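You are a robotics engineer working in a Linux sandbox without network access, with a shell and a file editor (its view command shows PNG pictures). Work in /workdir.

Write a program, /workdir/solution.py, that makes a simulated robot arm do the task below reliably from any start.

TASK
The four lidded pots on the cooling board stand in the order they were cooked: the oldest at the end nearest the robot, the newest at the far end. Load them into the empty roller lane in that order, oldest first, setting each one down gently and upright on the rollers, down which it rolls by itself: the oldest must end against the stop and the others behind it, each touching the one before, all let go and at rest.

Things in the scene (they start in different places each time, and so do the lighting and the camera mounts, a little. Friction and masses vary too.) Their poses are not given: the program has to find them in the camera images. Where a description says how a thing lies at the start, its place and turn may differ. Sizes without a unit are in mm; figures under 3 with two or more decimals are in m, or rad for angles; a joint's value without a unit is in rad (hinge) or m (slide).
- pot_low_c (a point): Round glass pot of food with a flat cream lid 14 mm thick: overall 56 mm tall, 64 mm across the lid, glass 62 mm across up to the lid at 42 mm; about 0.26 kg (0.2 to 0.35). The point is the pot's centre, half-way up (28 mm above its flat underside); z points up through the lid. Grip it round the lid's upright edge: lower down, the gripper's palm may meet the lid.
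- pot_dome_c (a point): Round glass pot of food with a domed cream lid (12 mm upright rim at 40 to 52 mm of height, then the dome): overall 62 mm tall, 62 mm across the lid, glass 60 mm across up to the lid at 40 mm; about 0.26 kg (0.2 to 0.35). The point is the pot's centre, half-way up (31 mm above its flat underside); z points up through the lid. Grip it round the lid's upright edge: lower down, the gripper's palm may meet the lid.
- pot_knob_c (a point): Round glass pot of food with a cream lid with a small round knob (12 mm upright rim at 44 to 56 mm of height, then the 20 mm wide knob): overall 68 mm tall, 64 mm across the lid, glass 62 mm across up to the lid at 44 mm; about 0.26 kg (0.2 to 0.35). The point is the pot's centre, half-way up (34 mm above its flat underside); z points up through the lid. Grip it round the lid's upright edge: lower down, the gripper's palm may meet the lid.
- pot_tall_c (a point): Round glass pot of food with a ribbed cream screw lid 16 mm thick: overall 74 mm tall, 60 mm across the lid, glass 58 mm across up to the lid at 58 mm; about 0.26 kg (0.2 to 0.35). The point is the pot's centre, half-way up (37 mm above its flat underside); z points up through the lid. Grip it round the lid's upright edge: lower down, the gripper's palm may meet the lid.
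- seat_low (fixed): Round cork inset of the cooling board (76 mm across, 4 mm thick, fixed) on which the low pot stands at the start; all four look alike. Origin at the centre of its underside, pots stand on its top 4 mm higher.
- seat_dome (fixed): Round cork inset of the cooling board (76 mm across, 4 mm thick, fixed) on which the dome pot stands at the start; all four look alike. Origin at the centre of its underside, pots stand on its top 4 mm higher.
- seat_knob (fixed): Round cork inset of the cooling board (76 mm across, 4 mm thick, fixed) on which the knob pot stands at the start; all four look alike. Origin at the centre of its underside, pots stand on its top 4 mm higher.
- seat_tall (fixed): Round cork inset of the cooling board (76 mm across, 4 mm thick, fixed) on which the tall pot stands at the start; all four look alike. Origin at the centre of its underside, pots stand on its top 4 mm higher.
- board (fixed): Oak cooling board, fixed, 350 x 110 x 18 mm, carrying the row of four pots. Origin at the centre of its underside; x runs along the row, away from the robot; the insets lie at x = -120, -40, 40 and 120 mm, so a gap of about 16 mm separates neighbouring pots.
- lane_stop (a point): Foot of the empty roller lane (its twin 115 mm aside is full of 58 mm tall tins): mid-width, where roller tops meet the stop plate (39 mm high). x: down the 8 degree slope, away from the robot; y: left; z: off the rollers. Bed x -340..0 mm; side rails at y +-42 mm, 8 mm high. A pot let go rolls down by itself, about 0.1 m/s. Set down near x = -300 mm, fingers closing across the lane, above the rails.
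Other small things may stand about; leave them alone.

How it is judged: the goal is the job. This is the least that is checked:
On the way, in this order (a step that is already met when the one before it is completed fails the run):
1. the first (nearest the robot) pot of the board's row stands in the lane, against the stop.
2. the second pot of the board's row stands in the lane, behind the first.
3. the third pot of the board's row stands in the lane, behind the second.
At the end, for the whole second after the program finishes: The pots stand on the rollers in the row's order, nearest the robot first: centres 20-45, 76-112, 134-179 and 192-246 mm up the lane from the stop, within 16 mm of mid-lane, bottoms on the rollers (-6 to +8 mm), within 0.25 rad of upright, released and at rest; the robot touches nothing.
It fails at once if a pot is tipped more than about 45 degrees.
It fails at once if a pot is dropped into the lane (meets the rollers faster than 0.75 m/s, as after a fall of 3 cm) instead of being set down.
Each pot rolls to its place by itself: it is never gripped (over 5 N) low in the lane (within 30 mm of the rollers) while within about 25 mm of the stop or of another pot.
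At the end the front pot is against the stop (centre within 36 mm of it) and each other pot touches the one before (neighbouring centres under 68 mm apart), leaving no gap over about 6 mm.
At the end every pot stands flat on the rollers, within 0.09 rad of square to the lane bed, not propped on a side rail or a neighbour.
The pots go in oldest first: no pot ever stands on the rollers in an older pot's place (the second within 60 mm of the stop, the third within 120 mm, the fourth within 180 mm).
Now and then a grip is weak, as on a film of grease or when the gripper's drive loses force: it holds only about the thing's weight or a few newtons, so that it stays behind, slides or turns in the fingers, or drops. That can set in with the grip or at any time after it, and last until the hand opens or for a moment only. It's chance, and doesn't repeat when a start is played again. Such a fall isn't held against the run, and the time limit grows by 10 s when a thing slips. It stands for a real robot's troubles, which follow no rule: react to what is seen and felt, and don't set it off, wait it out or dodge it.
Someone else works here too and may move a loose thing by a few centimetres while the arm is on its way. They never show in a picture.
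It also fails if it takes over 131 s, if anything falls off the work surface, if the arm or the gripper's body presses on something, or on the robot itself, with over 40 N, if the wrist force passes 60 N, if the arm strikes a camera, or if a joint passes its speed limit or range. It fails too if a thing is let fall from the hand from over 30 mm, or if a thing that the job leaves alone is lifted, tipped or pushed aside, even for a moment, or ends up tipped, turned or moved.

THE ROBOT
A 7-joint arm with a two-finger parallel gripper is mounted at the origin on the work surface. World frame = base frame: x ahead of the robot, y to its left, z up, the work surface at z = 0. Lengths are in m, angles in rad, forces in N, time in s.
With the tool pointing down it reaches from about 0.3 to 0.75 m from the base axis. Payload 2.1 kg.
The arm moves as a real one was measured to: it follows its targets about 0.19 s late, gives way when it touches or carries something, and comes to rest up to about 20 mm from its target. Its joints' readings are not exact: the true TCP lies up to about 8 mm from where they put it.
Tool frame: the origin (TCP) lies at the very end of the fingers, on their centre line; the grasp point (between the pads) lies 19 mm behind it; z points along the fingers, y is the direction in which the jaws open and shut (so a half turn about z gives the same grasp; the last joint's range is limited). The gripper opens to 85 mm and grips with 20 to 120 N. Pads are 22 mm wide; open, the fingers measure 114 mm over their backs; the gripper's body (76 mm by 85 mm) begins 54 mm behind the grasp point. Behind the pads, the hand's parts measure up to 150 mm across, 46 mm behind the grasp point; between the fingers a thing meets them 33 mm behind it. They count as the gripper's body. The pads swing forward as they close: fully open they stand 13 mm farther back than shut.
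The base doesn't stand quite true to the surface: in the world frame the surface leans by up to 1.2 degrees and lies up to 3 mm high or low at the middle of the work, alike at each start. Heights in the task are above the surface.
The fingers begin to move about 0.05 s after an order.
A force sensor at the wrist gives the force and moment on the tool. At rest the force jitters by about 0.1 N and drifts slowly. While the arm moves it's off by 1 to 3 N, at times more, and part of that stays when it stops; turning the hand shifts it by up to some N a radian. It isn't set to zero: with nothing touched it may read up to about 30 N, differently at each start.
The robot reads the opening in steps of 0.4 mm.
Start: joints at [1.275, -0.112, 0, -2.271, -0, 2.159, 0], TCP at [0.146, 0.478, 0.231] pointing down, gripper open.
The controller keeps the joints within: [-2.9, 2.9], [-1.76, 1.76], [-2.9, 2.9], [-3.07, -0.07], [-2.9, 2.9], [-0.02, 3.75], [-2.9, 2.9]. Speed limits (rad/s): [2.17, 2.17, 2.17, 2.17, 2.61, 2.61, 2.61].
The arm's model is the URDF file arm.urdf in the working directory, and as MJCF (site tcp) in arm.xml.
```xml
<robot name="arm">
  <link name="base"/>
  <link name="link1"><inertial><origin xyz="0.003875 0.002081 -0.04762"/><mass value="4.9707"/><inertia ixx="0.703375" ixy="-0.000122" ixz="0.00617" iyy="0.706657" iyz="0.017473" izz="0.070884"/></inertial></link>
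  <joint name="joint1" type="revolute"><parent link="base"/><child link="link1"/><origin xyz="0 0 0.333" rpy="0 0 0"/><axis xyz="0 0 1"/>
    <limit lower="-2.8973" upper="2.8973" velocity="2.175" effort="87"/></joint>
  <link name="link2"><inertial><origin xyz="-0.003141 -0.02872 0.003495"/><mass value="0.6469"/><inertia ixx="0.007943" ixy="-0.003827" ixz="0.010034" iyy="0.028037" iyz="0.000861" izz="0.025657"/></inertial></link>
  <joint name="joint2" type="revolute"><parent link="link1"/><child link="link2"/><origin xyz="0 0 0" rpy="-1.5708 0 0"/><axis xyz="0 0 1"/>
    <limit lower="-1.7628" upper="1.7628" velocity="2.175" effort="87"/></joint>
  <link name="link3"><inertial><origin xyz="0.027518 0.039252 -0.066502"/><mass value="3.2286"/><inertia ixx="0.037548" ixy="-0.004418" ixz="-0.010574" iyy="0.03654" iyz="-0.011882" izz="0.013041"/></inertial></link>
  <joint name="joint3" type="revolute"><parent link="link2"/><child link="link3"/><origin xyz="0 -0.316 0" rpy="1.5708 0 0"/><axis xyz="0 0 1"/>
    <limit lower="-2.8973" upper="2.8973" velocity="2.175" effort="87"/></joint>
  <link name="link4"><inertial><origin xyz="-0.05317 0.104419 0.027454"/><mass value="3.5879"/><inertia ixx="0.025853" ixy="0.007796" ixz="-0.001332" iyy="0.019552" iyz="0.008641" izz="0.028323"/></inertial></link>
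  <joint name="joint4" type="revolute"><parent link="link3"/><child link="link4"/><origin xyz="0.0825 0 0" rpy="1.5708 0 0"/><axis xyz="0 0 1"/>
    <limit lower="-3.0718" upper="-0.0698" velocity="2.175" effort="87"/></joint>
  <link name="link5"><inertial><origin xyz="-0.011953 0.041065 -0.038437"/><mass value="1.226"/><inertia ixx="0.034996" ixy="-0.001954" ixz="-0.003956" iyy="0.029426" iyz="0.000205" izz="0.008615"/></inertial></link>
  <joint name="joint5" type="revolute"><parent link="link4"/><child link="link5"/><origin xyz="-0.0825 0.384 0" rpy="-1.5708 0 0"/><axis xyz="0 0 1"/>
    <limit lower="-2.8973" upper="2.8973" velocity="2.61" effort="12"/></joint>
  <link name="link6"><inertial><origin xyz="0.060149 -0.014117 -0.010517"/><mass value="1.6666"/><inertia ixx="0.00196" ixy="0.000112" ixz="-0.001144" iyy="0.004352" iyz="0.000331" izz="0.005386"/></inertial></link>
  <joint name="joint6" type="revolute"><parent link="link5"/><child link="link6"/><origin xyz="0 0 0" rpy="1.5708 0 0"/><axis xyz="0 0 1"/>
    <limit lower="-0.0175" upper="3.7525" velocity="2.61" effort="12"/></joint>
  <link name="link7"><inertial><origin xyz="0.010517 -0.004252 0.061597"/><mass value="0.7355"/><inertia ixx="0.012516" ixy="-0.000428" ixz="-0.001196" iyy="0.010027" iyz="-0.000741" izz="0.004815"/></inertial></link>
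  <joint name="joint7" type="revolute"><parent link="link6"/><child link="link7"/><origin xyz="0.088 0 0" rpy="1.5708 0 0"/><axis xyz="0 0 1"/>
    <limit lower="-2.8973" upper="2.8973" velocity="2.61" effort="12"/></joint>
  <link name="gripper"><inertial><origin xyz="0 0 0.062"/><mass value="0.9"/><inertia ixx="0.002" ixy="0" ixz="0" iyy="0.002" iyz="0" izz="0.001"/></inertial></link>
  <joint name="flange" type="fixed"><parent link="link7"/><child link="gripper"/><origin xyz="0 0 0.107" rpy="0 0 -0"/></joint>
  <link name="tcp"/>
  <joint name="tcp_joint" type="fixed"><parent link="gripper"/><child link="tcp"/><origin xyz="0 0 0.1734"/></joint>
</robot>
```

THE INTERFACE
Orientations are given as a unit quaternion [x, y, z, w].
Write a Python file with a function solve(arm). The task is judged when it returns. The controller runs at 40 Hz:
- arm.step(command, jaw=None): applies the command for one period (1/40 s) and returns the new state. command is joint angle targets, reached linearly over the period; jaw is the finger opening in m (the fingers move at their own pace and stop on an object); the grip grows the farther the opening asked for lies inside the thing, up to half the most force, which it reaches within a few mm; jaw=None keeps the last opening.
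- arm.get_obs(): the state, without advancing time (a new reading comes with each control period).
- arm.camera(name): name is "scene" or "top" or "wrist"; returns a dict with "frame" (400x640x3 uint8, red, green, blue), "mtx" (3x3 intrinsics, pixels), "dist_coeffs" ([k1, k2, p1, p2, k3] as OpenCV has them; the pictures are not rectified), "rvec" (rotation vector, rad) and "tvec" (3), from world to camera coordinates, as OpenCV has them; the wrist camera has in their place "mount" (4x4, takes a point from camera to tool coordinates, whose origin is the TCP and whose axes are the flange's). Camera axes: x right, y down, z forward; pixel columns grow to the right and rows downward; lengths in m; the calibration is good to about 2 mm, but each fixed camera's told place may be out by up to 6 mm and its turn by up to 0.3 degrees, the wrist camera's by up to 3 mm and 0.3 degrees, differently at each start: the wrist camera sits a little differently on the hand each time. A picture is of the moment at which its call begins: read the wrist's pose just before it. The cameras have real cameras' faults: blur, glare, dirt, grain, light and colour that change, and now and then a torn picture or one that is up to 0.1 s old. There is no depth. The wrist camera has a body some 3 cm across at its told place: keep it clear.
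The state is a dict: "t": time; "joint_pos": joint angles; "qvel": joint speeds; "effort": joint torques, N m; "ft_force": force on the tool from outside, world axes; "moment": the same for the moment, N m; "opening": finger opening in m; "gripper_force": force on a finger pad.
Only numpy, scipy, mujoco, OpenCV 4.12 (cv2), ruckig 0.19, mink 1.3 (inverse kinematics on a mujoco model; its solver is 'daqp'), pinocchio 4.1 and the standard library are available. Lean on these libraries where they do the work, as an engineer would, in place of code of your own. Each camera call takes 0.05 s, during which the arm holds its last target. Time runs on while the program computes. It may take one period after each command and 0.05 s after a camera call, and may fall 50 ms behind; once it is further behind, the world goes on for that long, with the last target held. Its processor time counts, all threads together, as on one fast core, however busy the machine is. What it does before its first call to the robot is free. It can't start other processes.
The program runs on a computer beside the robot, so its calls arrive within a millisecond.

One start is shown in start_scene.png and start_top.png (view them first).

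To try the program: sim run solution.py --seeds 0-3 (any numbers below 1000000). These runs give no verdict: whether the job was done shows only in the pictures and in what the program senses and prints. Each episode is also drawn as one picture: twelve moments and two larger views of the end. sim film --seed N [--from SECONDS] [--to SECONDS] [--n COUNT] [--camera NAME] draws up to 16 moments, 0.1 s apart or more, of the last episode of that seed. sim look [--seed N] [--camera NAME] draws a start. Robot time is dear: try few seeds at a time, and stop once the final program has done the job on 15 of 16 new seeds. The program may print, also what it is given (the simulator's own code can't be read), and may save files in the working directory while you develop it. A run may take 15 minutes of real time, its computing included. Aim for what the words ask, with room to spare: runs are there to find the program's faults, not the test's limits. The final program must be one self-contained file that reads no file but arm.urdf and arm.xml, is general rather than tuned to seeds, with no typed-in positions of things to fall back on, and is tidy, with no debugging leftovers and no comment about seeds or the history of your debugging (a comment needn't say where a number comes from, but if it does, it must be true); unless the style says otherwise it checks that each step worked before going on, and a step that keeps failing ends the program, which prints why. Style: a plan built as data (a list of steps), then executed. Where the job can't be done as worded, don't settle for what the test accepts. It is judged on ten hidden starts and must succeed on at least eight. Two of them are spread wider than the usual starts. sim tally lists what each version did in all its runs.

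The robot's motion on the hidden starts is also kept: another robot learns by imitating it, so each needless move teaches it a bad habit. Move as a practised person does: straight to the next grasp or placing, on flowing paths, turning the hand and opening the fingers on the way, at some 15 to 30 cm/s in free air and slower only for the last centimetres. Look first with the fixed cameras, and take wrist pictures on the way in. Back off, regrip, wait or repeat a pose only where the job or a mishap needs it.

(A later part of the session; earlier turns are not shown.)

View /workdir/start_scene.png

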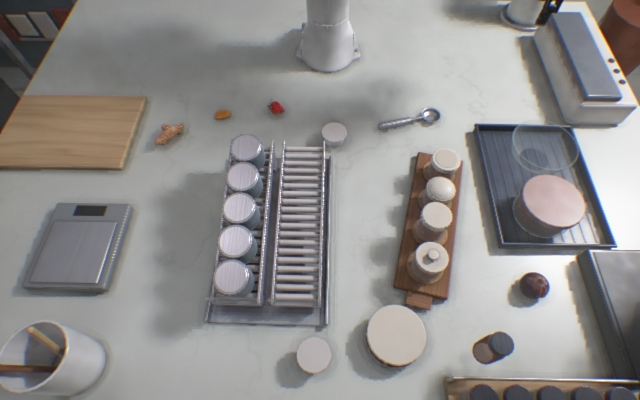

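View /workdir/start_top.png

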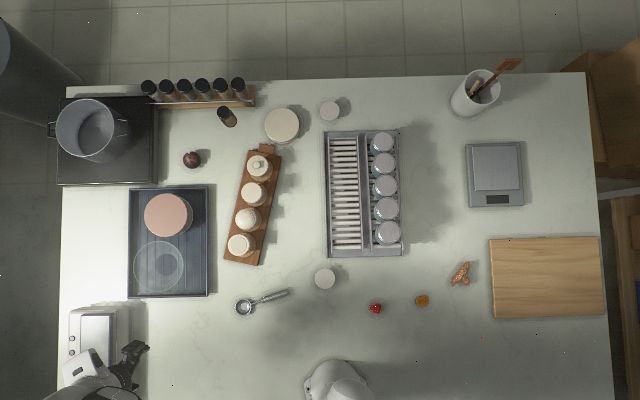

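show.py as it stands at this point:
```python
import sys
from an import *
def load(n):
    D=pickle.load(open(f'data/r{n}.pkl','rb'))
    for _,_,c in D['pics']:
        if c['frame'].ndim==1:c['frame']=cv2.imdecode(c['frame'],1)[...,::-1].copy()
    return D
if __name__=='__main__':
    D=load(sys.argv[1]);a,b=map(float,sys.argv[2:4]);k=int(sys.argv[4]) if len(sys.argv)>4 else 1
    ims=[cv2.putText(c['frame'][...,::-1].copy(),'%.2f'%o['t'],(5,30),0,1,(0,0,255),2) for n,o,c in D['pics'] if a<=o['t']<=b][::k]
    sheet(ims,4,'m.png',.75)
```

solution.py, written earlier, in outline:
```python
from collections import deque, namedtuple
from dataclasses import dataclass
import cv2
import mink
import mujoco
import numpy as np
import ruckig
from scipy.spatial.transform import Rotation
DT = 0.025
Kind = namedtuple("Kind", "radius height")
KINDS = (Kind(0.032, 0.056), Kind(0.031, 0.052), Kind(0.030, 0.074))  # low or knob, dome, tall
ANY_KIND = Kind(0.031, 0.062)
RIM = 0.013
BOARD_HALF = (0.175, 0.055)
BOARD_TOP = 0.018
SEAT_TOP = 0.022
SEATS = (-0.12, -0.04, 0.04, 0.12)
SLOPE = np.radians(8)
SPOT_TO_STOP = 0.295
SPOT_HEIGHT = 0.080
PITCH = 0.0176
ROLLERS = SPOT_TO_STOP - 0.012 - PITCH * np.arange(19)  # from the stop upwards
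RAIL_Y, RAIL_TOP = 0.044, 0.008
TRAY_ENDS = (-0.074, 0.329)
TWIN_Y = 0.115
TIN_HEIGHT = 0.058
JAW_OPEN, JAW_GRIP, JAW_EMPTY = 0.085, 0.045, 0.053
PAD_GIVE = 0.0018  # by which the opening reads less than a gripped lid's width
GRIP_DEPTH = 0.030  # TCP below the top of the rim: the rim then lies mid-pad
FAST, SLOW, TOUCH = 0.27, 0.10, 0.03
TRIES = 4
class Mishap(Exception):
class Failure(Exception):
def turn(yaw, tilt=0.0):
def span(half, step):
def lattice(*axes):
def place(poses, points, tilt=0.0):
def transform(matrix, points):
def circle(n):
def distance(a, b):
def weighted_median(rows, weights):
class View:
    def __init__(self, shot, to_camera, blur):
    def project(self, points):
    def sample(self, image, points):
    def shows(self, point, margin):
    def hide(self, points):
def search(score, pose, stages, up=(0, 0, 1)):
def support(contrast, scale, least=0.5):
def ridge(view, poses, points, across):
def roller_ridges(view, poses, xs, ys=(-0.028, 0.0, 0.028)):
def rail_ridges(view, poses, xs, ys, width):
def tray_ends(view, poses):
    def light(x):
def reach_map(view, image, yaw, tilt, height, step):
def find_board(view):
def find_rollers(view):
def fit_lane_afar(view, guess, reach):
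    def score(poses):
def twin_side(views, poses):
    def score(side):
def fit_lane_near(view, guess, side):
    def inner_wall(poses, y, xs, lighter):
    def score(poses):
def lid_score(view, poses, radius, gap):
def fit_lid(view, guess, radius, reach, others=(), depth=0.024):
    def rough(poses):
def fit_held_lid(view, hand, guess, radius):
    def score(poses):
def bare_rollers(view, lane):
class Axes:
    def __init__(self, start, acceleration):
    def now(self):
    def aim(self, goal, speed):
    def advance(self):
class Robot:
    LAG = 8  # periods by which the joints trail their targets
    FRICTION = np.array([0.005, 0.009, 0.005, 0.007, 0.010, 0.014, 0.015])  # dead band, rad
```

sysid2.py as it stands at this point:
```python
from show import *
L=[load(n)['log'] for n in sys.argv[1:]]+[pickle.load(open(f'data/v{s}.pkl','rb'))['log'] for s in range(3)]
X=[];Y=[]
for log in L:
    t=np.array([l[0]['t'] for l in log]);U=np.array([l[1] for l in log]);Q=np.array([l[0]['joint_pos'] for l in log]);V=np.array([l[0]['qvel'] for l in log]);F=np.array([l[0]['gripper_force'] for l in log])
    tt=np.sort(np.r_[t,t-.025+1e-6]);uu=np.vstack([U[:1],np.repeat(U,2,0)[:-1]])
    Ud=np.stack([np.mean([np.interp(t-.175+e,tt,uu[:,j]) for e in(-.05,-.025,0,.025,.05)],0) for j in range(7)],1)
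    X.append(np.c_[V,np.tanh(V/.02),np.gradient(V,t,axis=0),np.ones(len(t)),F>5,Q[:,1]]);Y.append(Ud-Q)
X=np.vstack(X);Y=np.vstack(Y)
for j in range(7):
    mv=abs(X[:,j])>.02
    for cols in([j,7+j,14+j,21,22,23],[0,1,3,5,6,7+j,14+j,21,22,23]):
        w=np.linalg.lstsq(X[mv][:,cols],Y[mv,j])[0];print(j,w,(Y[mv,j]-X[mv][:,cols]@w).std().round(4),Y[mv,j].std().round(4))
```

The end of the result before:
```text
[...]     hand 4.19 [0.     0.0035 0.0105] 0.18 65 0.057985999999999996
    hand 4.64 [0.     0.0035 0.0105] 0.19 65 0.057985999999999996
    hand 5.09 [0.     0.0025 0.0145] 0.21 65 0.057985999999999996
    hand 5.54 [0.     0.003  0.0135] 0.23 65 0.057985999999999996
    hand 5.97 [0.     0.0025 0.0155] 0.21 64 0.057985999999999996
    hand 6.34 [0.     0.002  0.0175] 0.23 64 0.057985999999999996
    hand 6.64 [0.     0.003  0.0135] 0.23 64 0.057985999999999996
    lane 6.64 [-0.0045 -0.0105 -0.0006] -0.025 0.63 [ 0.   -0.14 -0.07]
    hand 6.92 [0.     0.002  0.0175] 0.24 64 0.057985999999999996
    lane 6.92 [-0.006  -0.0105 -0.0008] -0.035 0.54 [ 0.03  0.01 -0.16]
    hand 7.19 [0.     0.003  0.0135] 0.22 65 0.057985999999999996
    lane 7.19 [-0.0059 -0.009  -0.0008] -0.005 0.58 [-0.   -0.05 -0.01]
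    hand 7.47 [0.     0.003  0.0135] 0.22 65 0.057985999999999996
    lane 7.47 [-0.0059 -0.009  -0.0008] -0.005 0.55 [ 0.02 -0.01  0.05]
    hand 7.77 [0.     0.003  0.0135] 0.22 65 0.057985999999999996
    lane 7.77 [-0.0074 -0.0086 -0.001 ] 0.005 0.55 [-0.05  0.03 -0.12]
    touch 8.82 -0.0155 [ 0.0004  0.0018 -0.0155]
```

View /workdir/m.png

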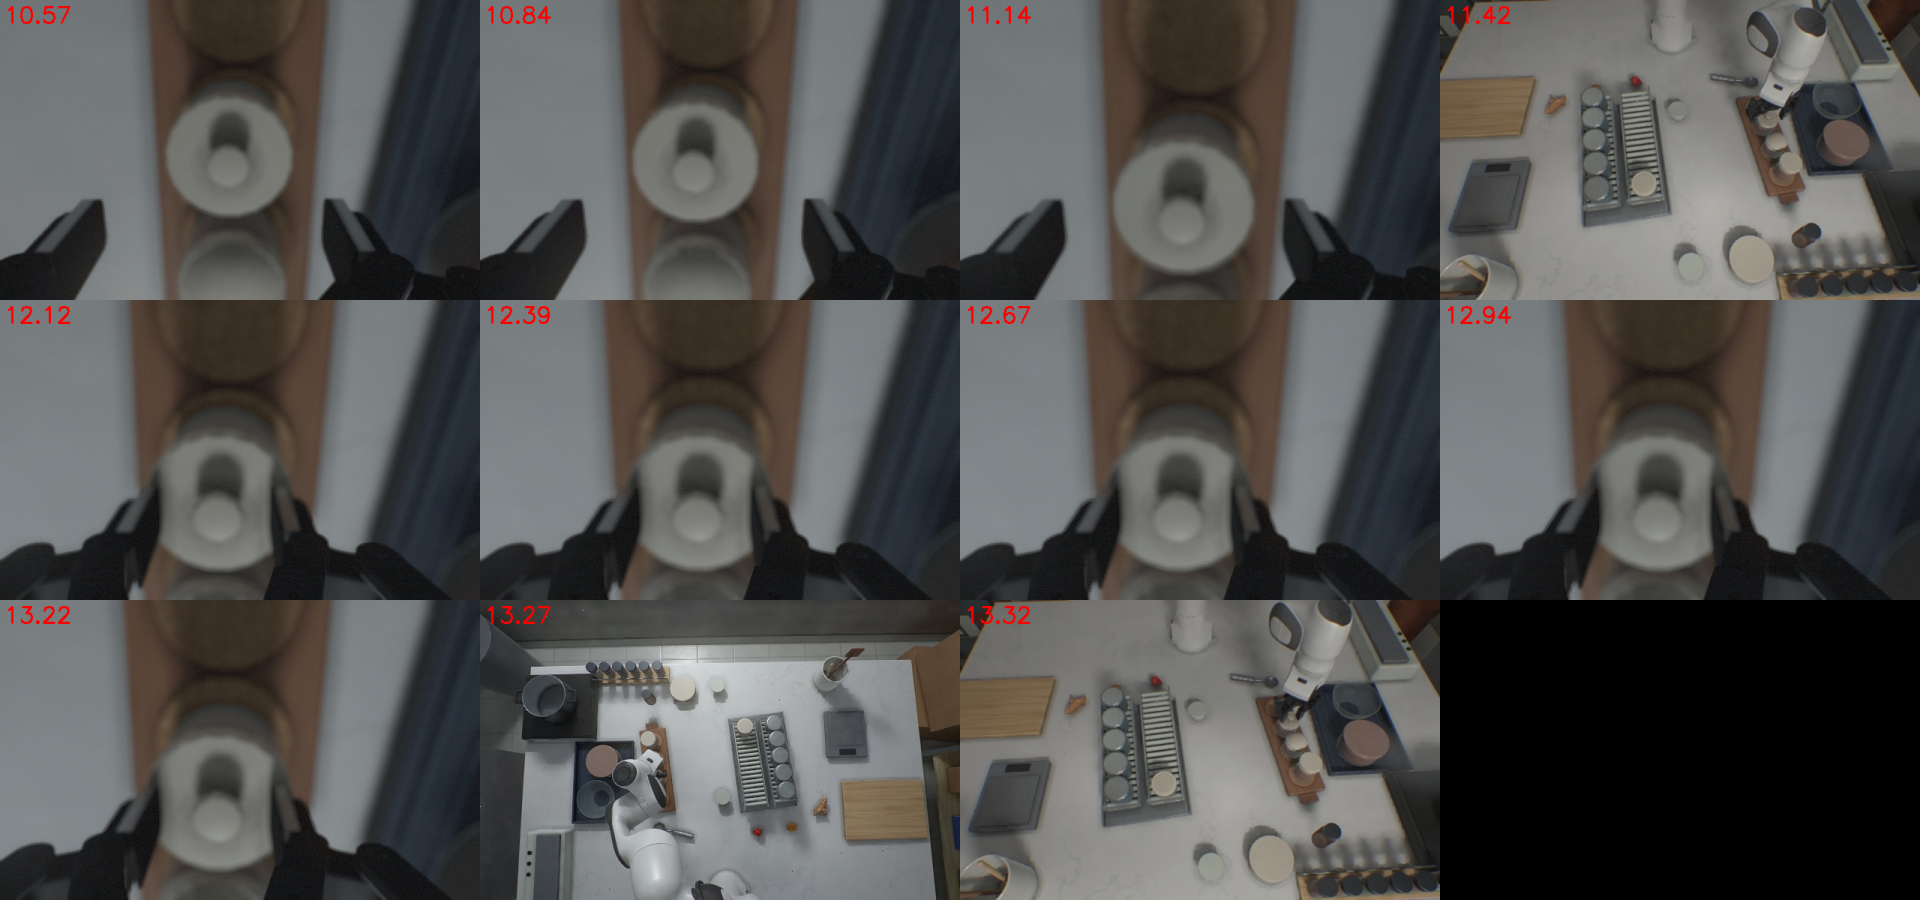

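```bash
cd /workdir; cat > sysid3.py <<'E'
from show import *
from scipy.optimize import least_squares
L=[load(n)['log'] for n in (45428581,47322928,47325680)]+[pickle.load(open(f'data/v{s}.pkl','rb'))['log'] for s in range(3)]
R=[]
for log in L:
    t=np.array([l[0]['t'] for l in log]);U=np.array([l[1] for l in log]);Q,V,E=(np.array([l[0][k] for l in log]) for k in('joint_pos','qvel','effort'));F=np.array([l[0]['gripper_force'] for l in log])
    tt=np.sort(np.r_[t,t-.025+1e-6]);uu=np.vstack([U[:1],np.repeat(U,2,0)[:-1]])
    J=[];G=[];M=[]
    for q,v in zip(Q,V):
        d.qpos[:]=q;d.qvel[:]=v;mujoco.mj_forward(m,d);a=np.zeros((6,7));p=d.xpos[-1].copy();mujoco.mj_jac(m,d,a[:3],a[3:],p,m.nbody-1);J.append(a);G.append(d.qfrc_bias.copy())
        M.append(np.array([(lambda r:(mujoco.mj_mulM(m,d,r,e),r)[1])(np.zeros(7)) for e in np.eye(7)]))
    R.append((t,tt,uu,Q,V,E,np.array(J),np.array(G),np.array(M),F))
def pd(p,r):
    t,tt,uu,Q,V,E,J,G,M,F=r
    e=np.stack([np.interp(t-p[0],tt,uu[:,j]) for j in range(7)],1)-Q
    Kx=np.repeat(p[15:17],3);Dx=np.repeat(p[17:19],3)
    return p[1:8]*e-p[8:15]*V+np.einsum('nij,ni->nj',J,Kx*np.einsum('nij,nj->ni',J,e)-Dx*np.einsum('nij,nj->ni',J,V))
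def res(p):
    o=[]
    for r in R:
        t,tt,uu,Q,V,E,J,G,M,F=r
        from scipy.ndimage import gaussian_filter1d as g
        A=np.gradient(V,t,axis=0)
        x=pd(p,r)-np.einsum('nij,nj->ni',M,A)-p[19:26]*np.tanh(V/.01)-p[26:33]
        o.append((x*(abs(V)>.02)*(F<1)[:,None]).ravel())
    return np.concatenate(o)
p0=np.r_[.06,40,30,50,25,35,25,10,4,6,5,5,3,2,1,750,15,37,2,np.ones(7)*.4,np.zeros(7)]
for name,f in(('effort',lambda p:np.concatenate([(pd(p,r)+r[7]+p[26:33]-r[5]).ravel() for r in R])),('dyn',res)):
    s=least_squares(lambda p:np.r_[f(p),.3*(p-p0)/(abs(p0)+.5)],p0,x_scale=abs(p0)+.1,loss='soft_l1',f_scale=.3);p=s.x
    print(name,p[0],'\nKq',p[1:8],'\nD',p[8:15],'\nX',p[15:19],'\nfr',p[19:26],'\nb',p[26:],f(p).reshape(-1,7).std(0))
np.save('p.npy',p)
E
python sysid3.py
```

```text
effort 0.06565888001839633 
Kq [42.1344 30.0905 52.3626 26.2968 34.0762 24.215   9.2514] 
D [4.6547 6.8767 4.5298 5.3014 3.0157 1.8062 0.8199] 
X [408.4067  16.1769  36.0976   2.0483] 
fr [0.4 0.4 0.4 0.4 0.4 0.4 0.4] 
b [-0.4365  0.3328 -0.432   0.0549  0.0027 -0.0088 -0.0642] [0.191  0.1726 0.1456 0.1309 0.0299 0.0462 0.017 ]
dyn 0.06436809634164325 
Kq [48.3408 31.4353 53.7777 23.003  25.2422 22.5194  6.2882] 
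D [5.307  7.0698 4.7239 4.7436 2.2583 1.7303 0.574 ] 
X [379.3282  15.9737  34.7031   1.9959] 
fr [0.8542 0.9405 0.647  0.8382 0.6133 0.7283 0.3779] 
b [ 0.0401 -1.8528  0.2153  0.6987  0.0792 -0.0298  0.0741] [0.1154 0.1261 0.0252 0.0937 0.016  0.0269 0.0175]
```

```bash
cd /workdir; cat > fake.py <<'E'
import mujoco,numpy as np
KQ=np.array([40,30,50,25,35,25,10.]);DQ=np.array([4,6,5,5,3,2,1.]);KX=np.repeat([400,15.],3);DX=np.repeat([37,2.],3)
class Fake:
    def __init__(s,q,fr=(.8,.9,.65,.85,.7,.75,.5),b=(0,1.85,0,-.7,0,0,0),visc=np.zeros(7),delay=.065):
        s.m=mujoco.MjModel.from_xml_path('arm.xml');s.m.opt.timestep=.0025;s.m.dof_frictionloss[:]=fr;s.m.dof_damping[:]=visc;s.m.dof_solref[:,0]=.005;s.m.dof_solimp[:,:2]=.999
        s.d=mujoco.MjData(s.m);s.d.qpos[:]=q;s.b=np.array(b);s.u=np.array(q);s.buf=[s.u]*int(round(delay/.0025));s.J=np.zeros((6,7));s.log=[]
    def run(s,u,n=10):
        for i in range(n):
            s.buf.append(s.u+(u-s.u)*(i+1)/n);c=s.buf.pop(0);m,d,J=s.m,s.d,s.J
            mujoco.mj_step1(m,d);mujoco.mj_jac(m,d,J[:3],J[3:],d.xpos[-1],m.nbody-1);e=c-d.qpos
            d.qfrc_applied[:]=KQ*e-DQ*d.qvel+J.T@(KX*(J@e)-DX*(J@d.qvel))+d.qfrc_bias+s.b;mujoco.mj_step2(m,d)
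        s.u=np.array(u)
    def get_obs(s):return dict(t=s.d.time,joint_pos=s.d.qpos.copy(),qvel=s.d.qvel.copy(),opening=.085,ft_force=np.zeros(3),gripper_force=0)
    def step(s,u,jaw=None):s.run(np.array(u));o=s.get_obs();s.log.append((o,np.array(u),jaw));return o
    def camera(s,n):s.run(s.u,20);return dict(frame=np.zeros((400,640,3),'u1'),mtx=np.eye(3),dist_coeffs=np.zeros(5),mount=np.eye(4))
if __name__=='__main__':
    from show import *
    from scipy.optimize import least_squares
    L=[[l for l in load(n)['log'] if l[0]['t']<3.2] for n in(47322932,47322928)]+[pickle.load(open(f'data/v{s}.pkl','rb'))['log'] for s in(0,2)]
    def res(p,LL=L):
        r=[]
        for log in LL:
            f=Fake(log[0][0]['joint_pos'],p[:7],p[7:14],p[14:21]);t=log[0][0]['t']-.025
            for o,u,_ in log:
                n=round((o['t']-t-.025)/.0025);t=o['t']
                if n>0:f.run(f.u,n)
                f.run(u);r.append(f.d.qpos-o['joint_pos'])
        return np.ravel(r)*1e3
    p0=np.r_[.8,.9,.65,.85,.7,.75,.5,0,1.85,0,-.7,0,0,0,np.ones(7)*.1]
    print(res(p0).reshape(-1,7).std(0))
    s=least_squares(lambda p:res(p-1),p0+1,diff_step=.02,max_nfev=6,bounds=(np.r_[np.ones(7),-9*np.ones(7),np.ones(7)],20));print((s.x-1).reshape(3,7),s.fun.reshape(-1,7).std(0))
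E
time python fake.py
```

```text
[1.5861 2.4784 1.1079 2.1509 1.0989 1.2351 4.1134]
[[ 0.7575  0.9594  0.5421  0.8984  0.7301  0.7646  0.4328]
 [-0.0102  1.766  -0.181  -0.7122 -0.0918  0.0542 -0.0664]
 [ 0.4509  0.7617  4.3069  0.2318  0.4141  0.0248  0.0004]] [0.9044 1.1978 0.5243 0.8829 0.162  0.8007 0.9798]

real	0m30.699s
user	0m32.586s
sys	0m0.160s
```

```bash
cd /workdir; python - <<'E'
from show import *
ims=[]
for n,ts in((47322931,(28.07,28.37,28.92,30.12)),(47322928,(3.42,4.14,5.5,7.4)),(47322931,(4.0,5.4,7.0,12.6)),(47325680,(3.3,4.0,6.5,11.4))):
    D=load(n)
    for t in ts:ims.append(min([p for p in D['pics'] if p[0]=='wrist'],key=lambda p:abs(p[1]['t']-t))[2]['frame'][...,::-1])
for n in(47322928,47325680):
    D=load(n);ims+=[c['frame'][...,::-1] for k,o,c in D['pics'] if k=='scene'][-4:]
sheet(ims,4,'m.png',.78)
E
```

View /workdir/m.png

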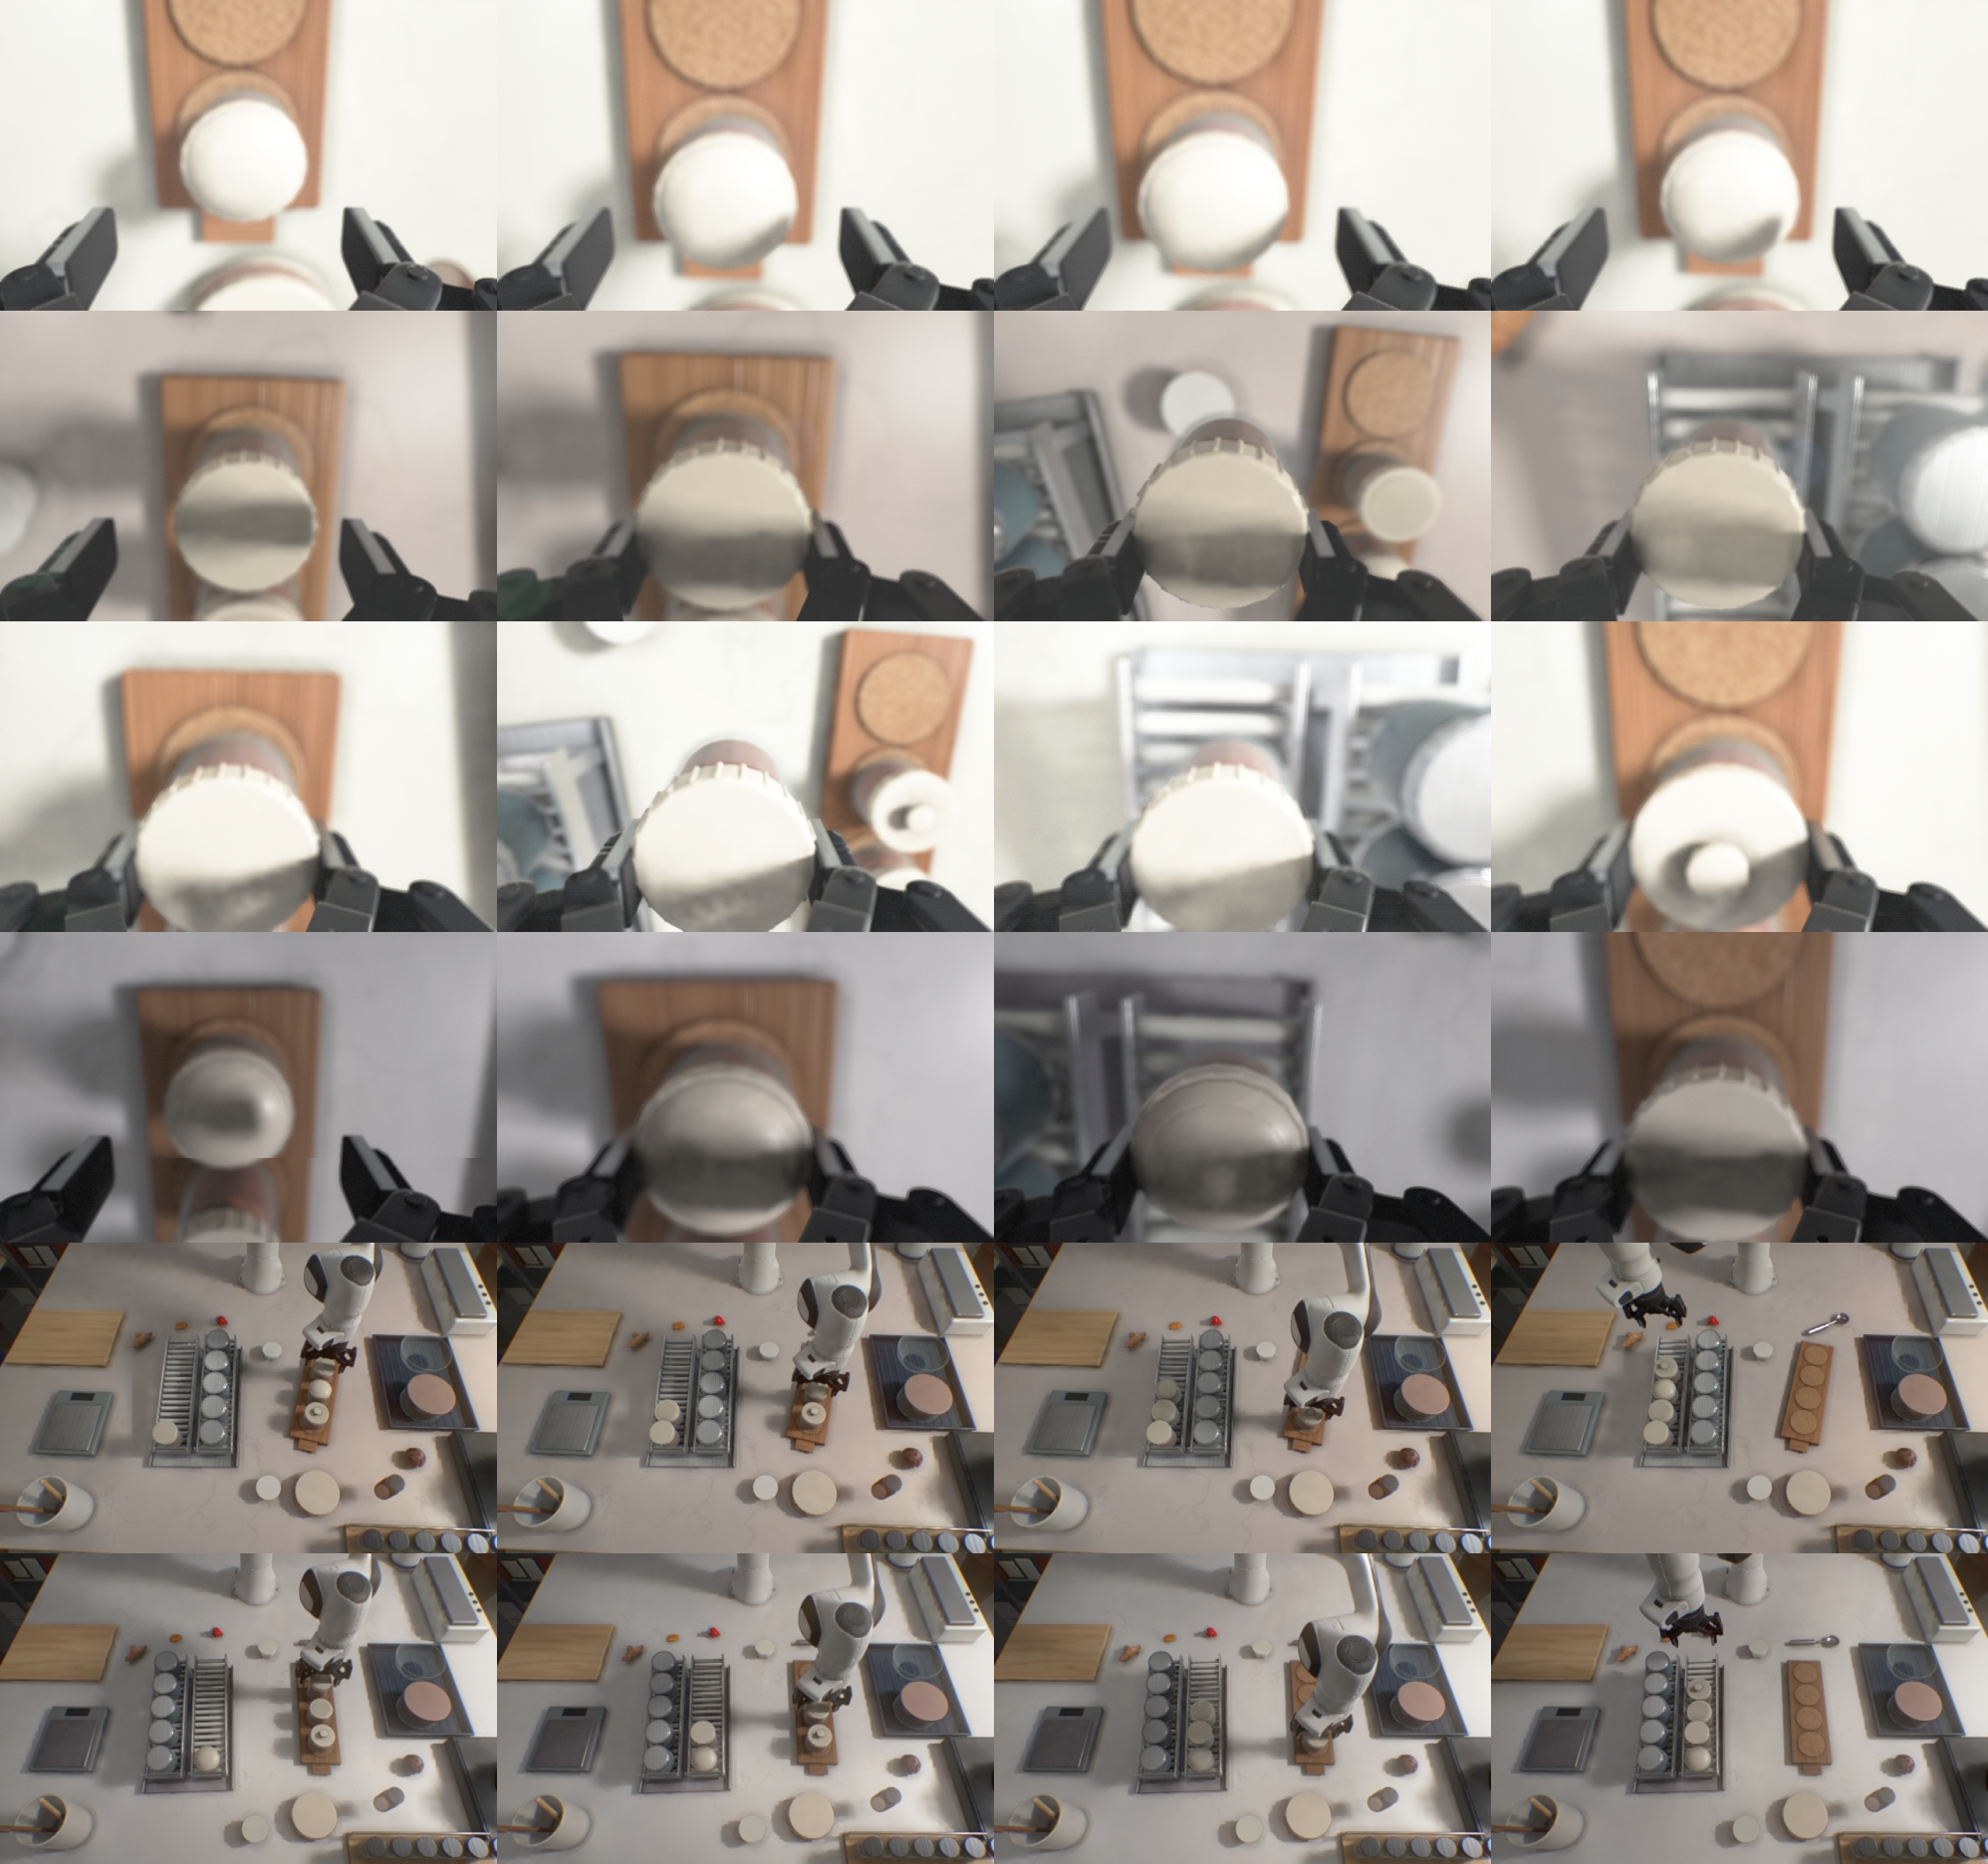

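```bash
cd /workdir; cat > ev.py <<'E'
from show import *
import solution as S
def held(view,hand,guess,radius,lim,sc,mode):
    o=S.circle(72);o=o[(abs(o[:,1])>lim)|((o[:,0]>0)&(mode>0))]
    def score(P):
        a,b=(view.sample(view.light,S.transform(hand,P[:,None,:3]+(radius+g)*o)) for g in(-.001,.001))
        e=a-b
        e=np.where(abs(o[:,1])>.9,e,abs(e)*.7)
        return S.support(e,sc)
    return S.search(score,np.array([0,0,guess-.008,0]),(((.006,.002) if mode else None,(.005,.001),(.02,.002),None),((.002,.001) if mode else None,(.001,.0005),(.002,.001),None)))
for n in(45428581,47322931,47322928,47325680):
    D=load(n);grp=[];last=0
    for k,o,c in D['pics']:
        if k=='wrist' and .056<o['opening']<.07:
            if o['t']-last>2:grp.append([])
            last=o['t'];grp[-1].append((o,c))
    for g in grp:
        print(n,round(g[0][0]['opening'],4))
        for lim,sc,mode in((.9,1,0),(.9,.3,0),(.9,.3,1),(.7,.3,1)):
            r=[]
            for o,c in g[:11]:
                T=fk(o['joint_pos']);v=S.View(c,np.linalg.inv(T@c['mount']),1.2);H=T@np.diag([1,-1,-1,1])
                p,s=held(v,H,.028,(o['opening']+.0018)/2,lim,sc,mode);r.append([*(p[:3]*1e3),s])
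            r=np.array(r);print('   ',r[:,2].round().astype(int),'x %.1f y %.1f+-%.1f s %.2f %.2f'%(np.median(r[:,0]),np.median(r[:,1]),r[:,1].std(),r[:,3].min(),r[:,3].mean()))
E
python ev.py
```

```text
45428581 0.062
    [25 25 24 24 24 23 23 24 24] x 0.0 y -2.5+-0.0 s 0.50 0.55
    [25 24 26 26 25 24 24 25 24] x 0.0 y -2.0+-0.2 s 0.87 0.91
    [26 24 28 28 36 37 35 24 23] x 5.0 y -2.5+-1.0 s 0.61 0.70
    [25 25 26 26 36 37 25 24 23] x 1.0 y -2.5+-0.9 s 0.56 0.65
45428581 0.062
    [30 29 28 28 28 28 28] x 0.0 y -2.5+-0.2 s 0.48 0.55
    [29 29 30 31 29 30 28] x 0.0 y -2.0+-0.2 s 0.87 0.89
    [29 29 30 30 29 29 28] x 5.0 y -2.0+-0.2 s 0.71 0.75
    [29 29 31 31 29 37 28] x 0.0 y -2.0+-0.7 s 0.64 0.68
45428581 0.0602
    [34 34 33 33 33 33 33 33 33 33 33] x 0.0 y -2.0+-0.0 s 0.40 0.45
    [34 33 32 32 33 33 32 32 33 32 33] x 0.0 y -2.0+-0.0 s 0.79 0.86
    [34 33 34 34 33 32 33 33 32 33 33] x 3.0 y -2.5+-0.2 s 0.84 0.88
    [34 34 34 34 33 34 34 35 33 34 34] x 2.0 y -2.0+-0.2 s 0.77 0.82
47322931 0.0584
    [32 32 32 32 33 31 31 32 32 33 32] x 0.0 y 1.0+-0.0 s 0.33 0.35
    [33 32 32 32 33 33 32 33 32 33 33] x 0.0 y 1.0+-0.0 s 0.70 0.72
    [33 32 33 33 33 34 34 34 33 34 34] x -4.0 y 1.0+-0.1 s 0.64 0.70
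    [34 34 34 34 33 33 33 33 33 33 34] x -4.0 y 1.0+-0.1 s 0.57 0.64
47322931 0.062
    [23 23 22 22 22 22 21 21 21] x 0.0 y 1.0+-0.0 s 0.35 0.42
    [22 22 21 21 21 21 21 21 21] x 0.0 y 1.0+-0.0 s 0.76 0.81
    [23 23 22 22 23 23 23 23 23] x 0.0 y 1.0+-0.2 s 0.58 0.63
    [24 24 23 22 23 23 23 23 23] x 0.0 y 1.0+-0.0 s 0.56 0.59
47322931 0.062
    [25 25 24 24 23 23 23 23 23 23 24] x 0.0 y 1.0+-0.0 s 0.37 0.44
    [25 25 23 24 23 23 23 23 23 23 23] x 0.0 y 1.0+-0.2 s 0.79 0.83
    [26 26 26 25 26 25 26 25 26 25 26] x 1.0 y 1.0+-0.0 s 0.55 0.66
    [27 26 26 25 25 38 26 25 25 25 26] x 1.0 y 1.0+-0.7 s 0.52 0.61
47322928 0.058
    [ 9 13 13 13 16 16 14 18 12 14 14] x 0.0 y 3.0+-0.5 s 0.18 0.21
    [ 9 15 18 18 16 18 18 18 19 18 19] x 0.0 y 2.0+-0.6 s 0.45 0.52
    [26 35 26 25 25 25 26 25 25 25 25] x -5.0 y 0.5+-0.7 s 0.46 0.55
    [27 26 26 25 25 25 27 25 26 25 26] x -6.0 y 0.5+-0.2 s 0.46 0.53
47322928 0.062
    [17 16 19 20 20 21 21 21 20] x 0.0 y 0.5+-0.0 s 0.26 0.34
    [17 15 18 22 20 21 20 21 20] x 0.0 y 0.5+-0.0 s 0.62 0.71
    [22 34 35 35 21 21 22 19 22] x 1.0 y 0.5+-1.8 s 0.43 0.54
    [22 18 36 35 21 21 20 20 20] x 1.0 y 1.0+-1.7 s 0.45 0.52
47322928 0.0602
    [22 21 25 28 25 28 29 28 27 27] x 0.0 y 1.5+-0.4 s 0.14 0.22
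    [15 24 25 28 26 28 29 28 27 27] x 0.0 y 1.2+-1.5 s 0.38 0.56
    [28 28 32 29 32 32 28 28 29 31] x 3.5 y 1.2+-0.6 s 0.43 0.51
    [32 31 32 29 30 29 31 31 30 29] x -2.0 y 1.0+-0.4 s 0.40 0.47
47322928 0.062
    [26 26 25 25 25 23 22 21 21] x 0.0 y 0.5+-0.2 s 0.22 0.27
    [26 25 24 25 25 23 24 23 21] x 0.0 y 0.5+-0.2 s 0.54 0.63
    [25 25 24 28 28 24 24 24 24] x -2.0 y 0.5+-0.8 s 0.45 0.57
    [25 25 25 25 24 25 24 23 25] x -3.0 y 0.5+-0.2 s 0.41 0.55
47325680 0.0598
    [24 25 26 25 24 25 25 25 25] x 0.0 y 0.5+-0.2 s 0.19 0.26
    [24 25 25 25 25 25 26 25 25] x 0.0 y 0.0+-0.2 s 0.53 0.58
    [26 25 38 37 37 32 37 32 37] x 6.0 y -1.5+-1.0 s 0.58 0.62
    [27 27 37 37 38 37 37 37 37] x 8.0 y -1.5+-0.8 s 0.57 0.60
47325680 0.0584
    [31 32 31 31 31 31 30 31] x 0.0 y 0.0+-0.0 s 0.26 0.29
    [33 35 31 31 31 33 31 31] x 0.0 y 0.0+-0.2 s 0.55 0.58
    [35 35 32 32 32 33 31 32] x 6.0 y -0.2+-0.5 s 0.56 0.62
    [32 36 32 32 31 31 32 32] x -6.0 y 0.5+-0.8 s 0.54 0.57
47325680 0.062
    [23 23 24 24 24 24] x 0.0 y 0.0+-0.2 s 0.30 0.36
    [23 23 24 24 25 25] x 0.0 y 0.0+-0.2 s 0.73 0.76
    [24 23 37 23 37 30] x 1.5 y 0.0+-1.1 s 0.55 0.63
    [24 24 38 24 37 37] x 1.5 y -1.0+-1.1 s 0.53 0.60
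47325680 0.062
    [26 26 26 26 25 26 25] x 0.0 y 0.0+-0.0 s 0.30 0.41
    [26 27 26 26 26 26 26] x 0.0 y 0.0+-0.2 s 0.65 0.74
    [30 38 37 26 28 30 24] x 6.0 y 0.0+-1.0 s 0.54 0.63
    [38 38 37 26 37 38 25] x 5.0 y -1.5+-1.0 s 0.54 0.59
```

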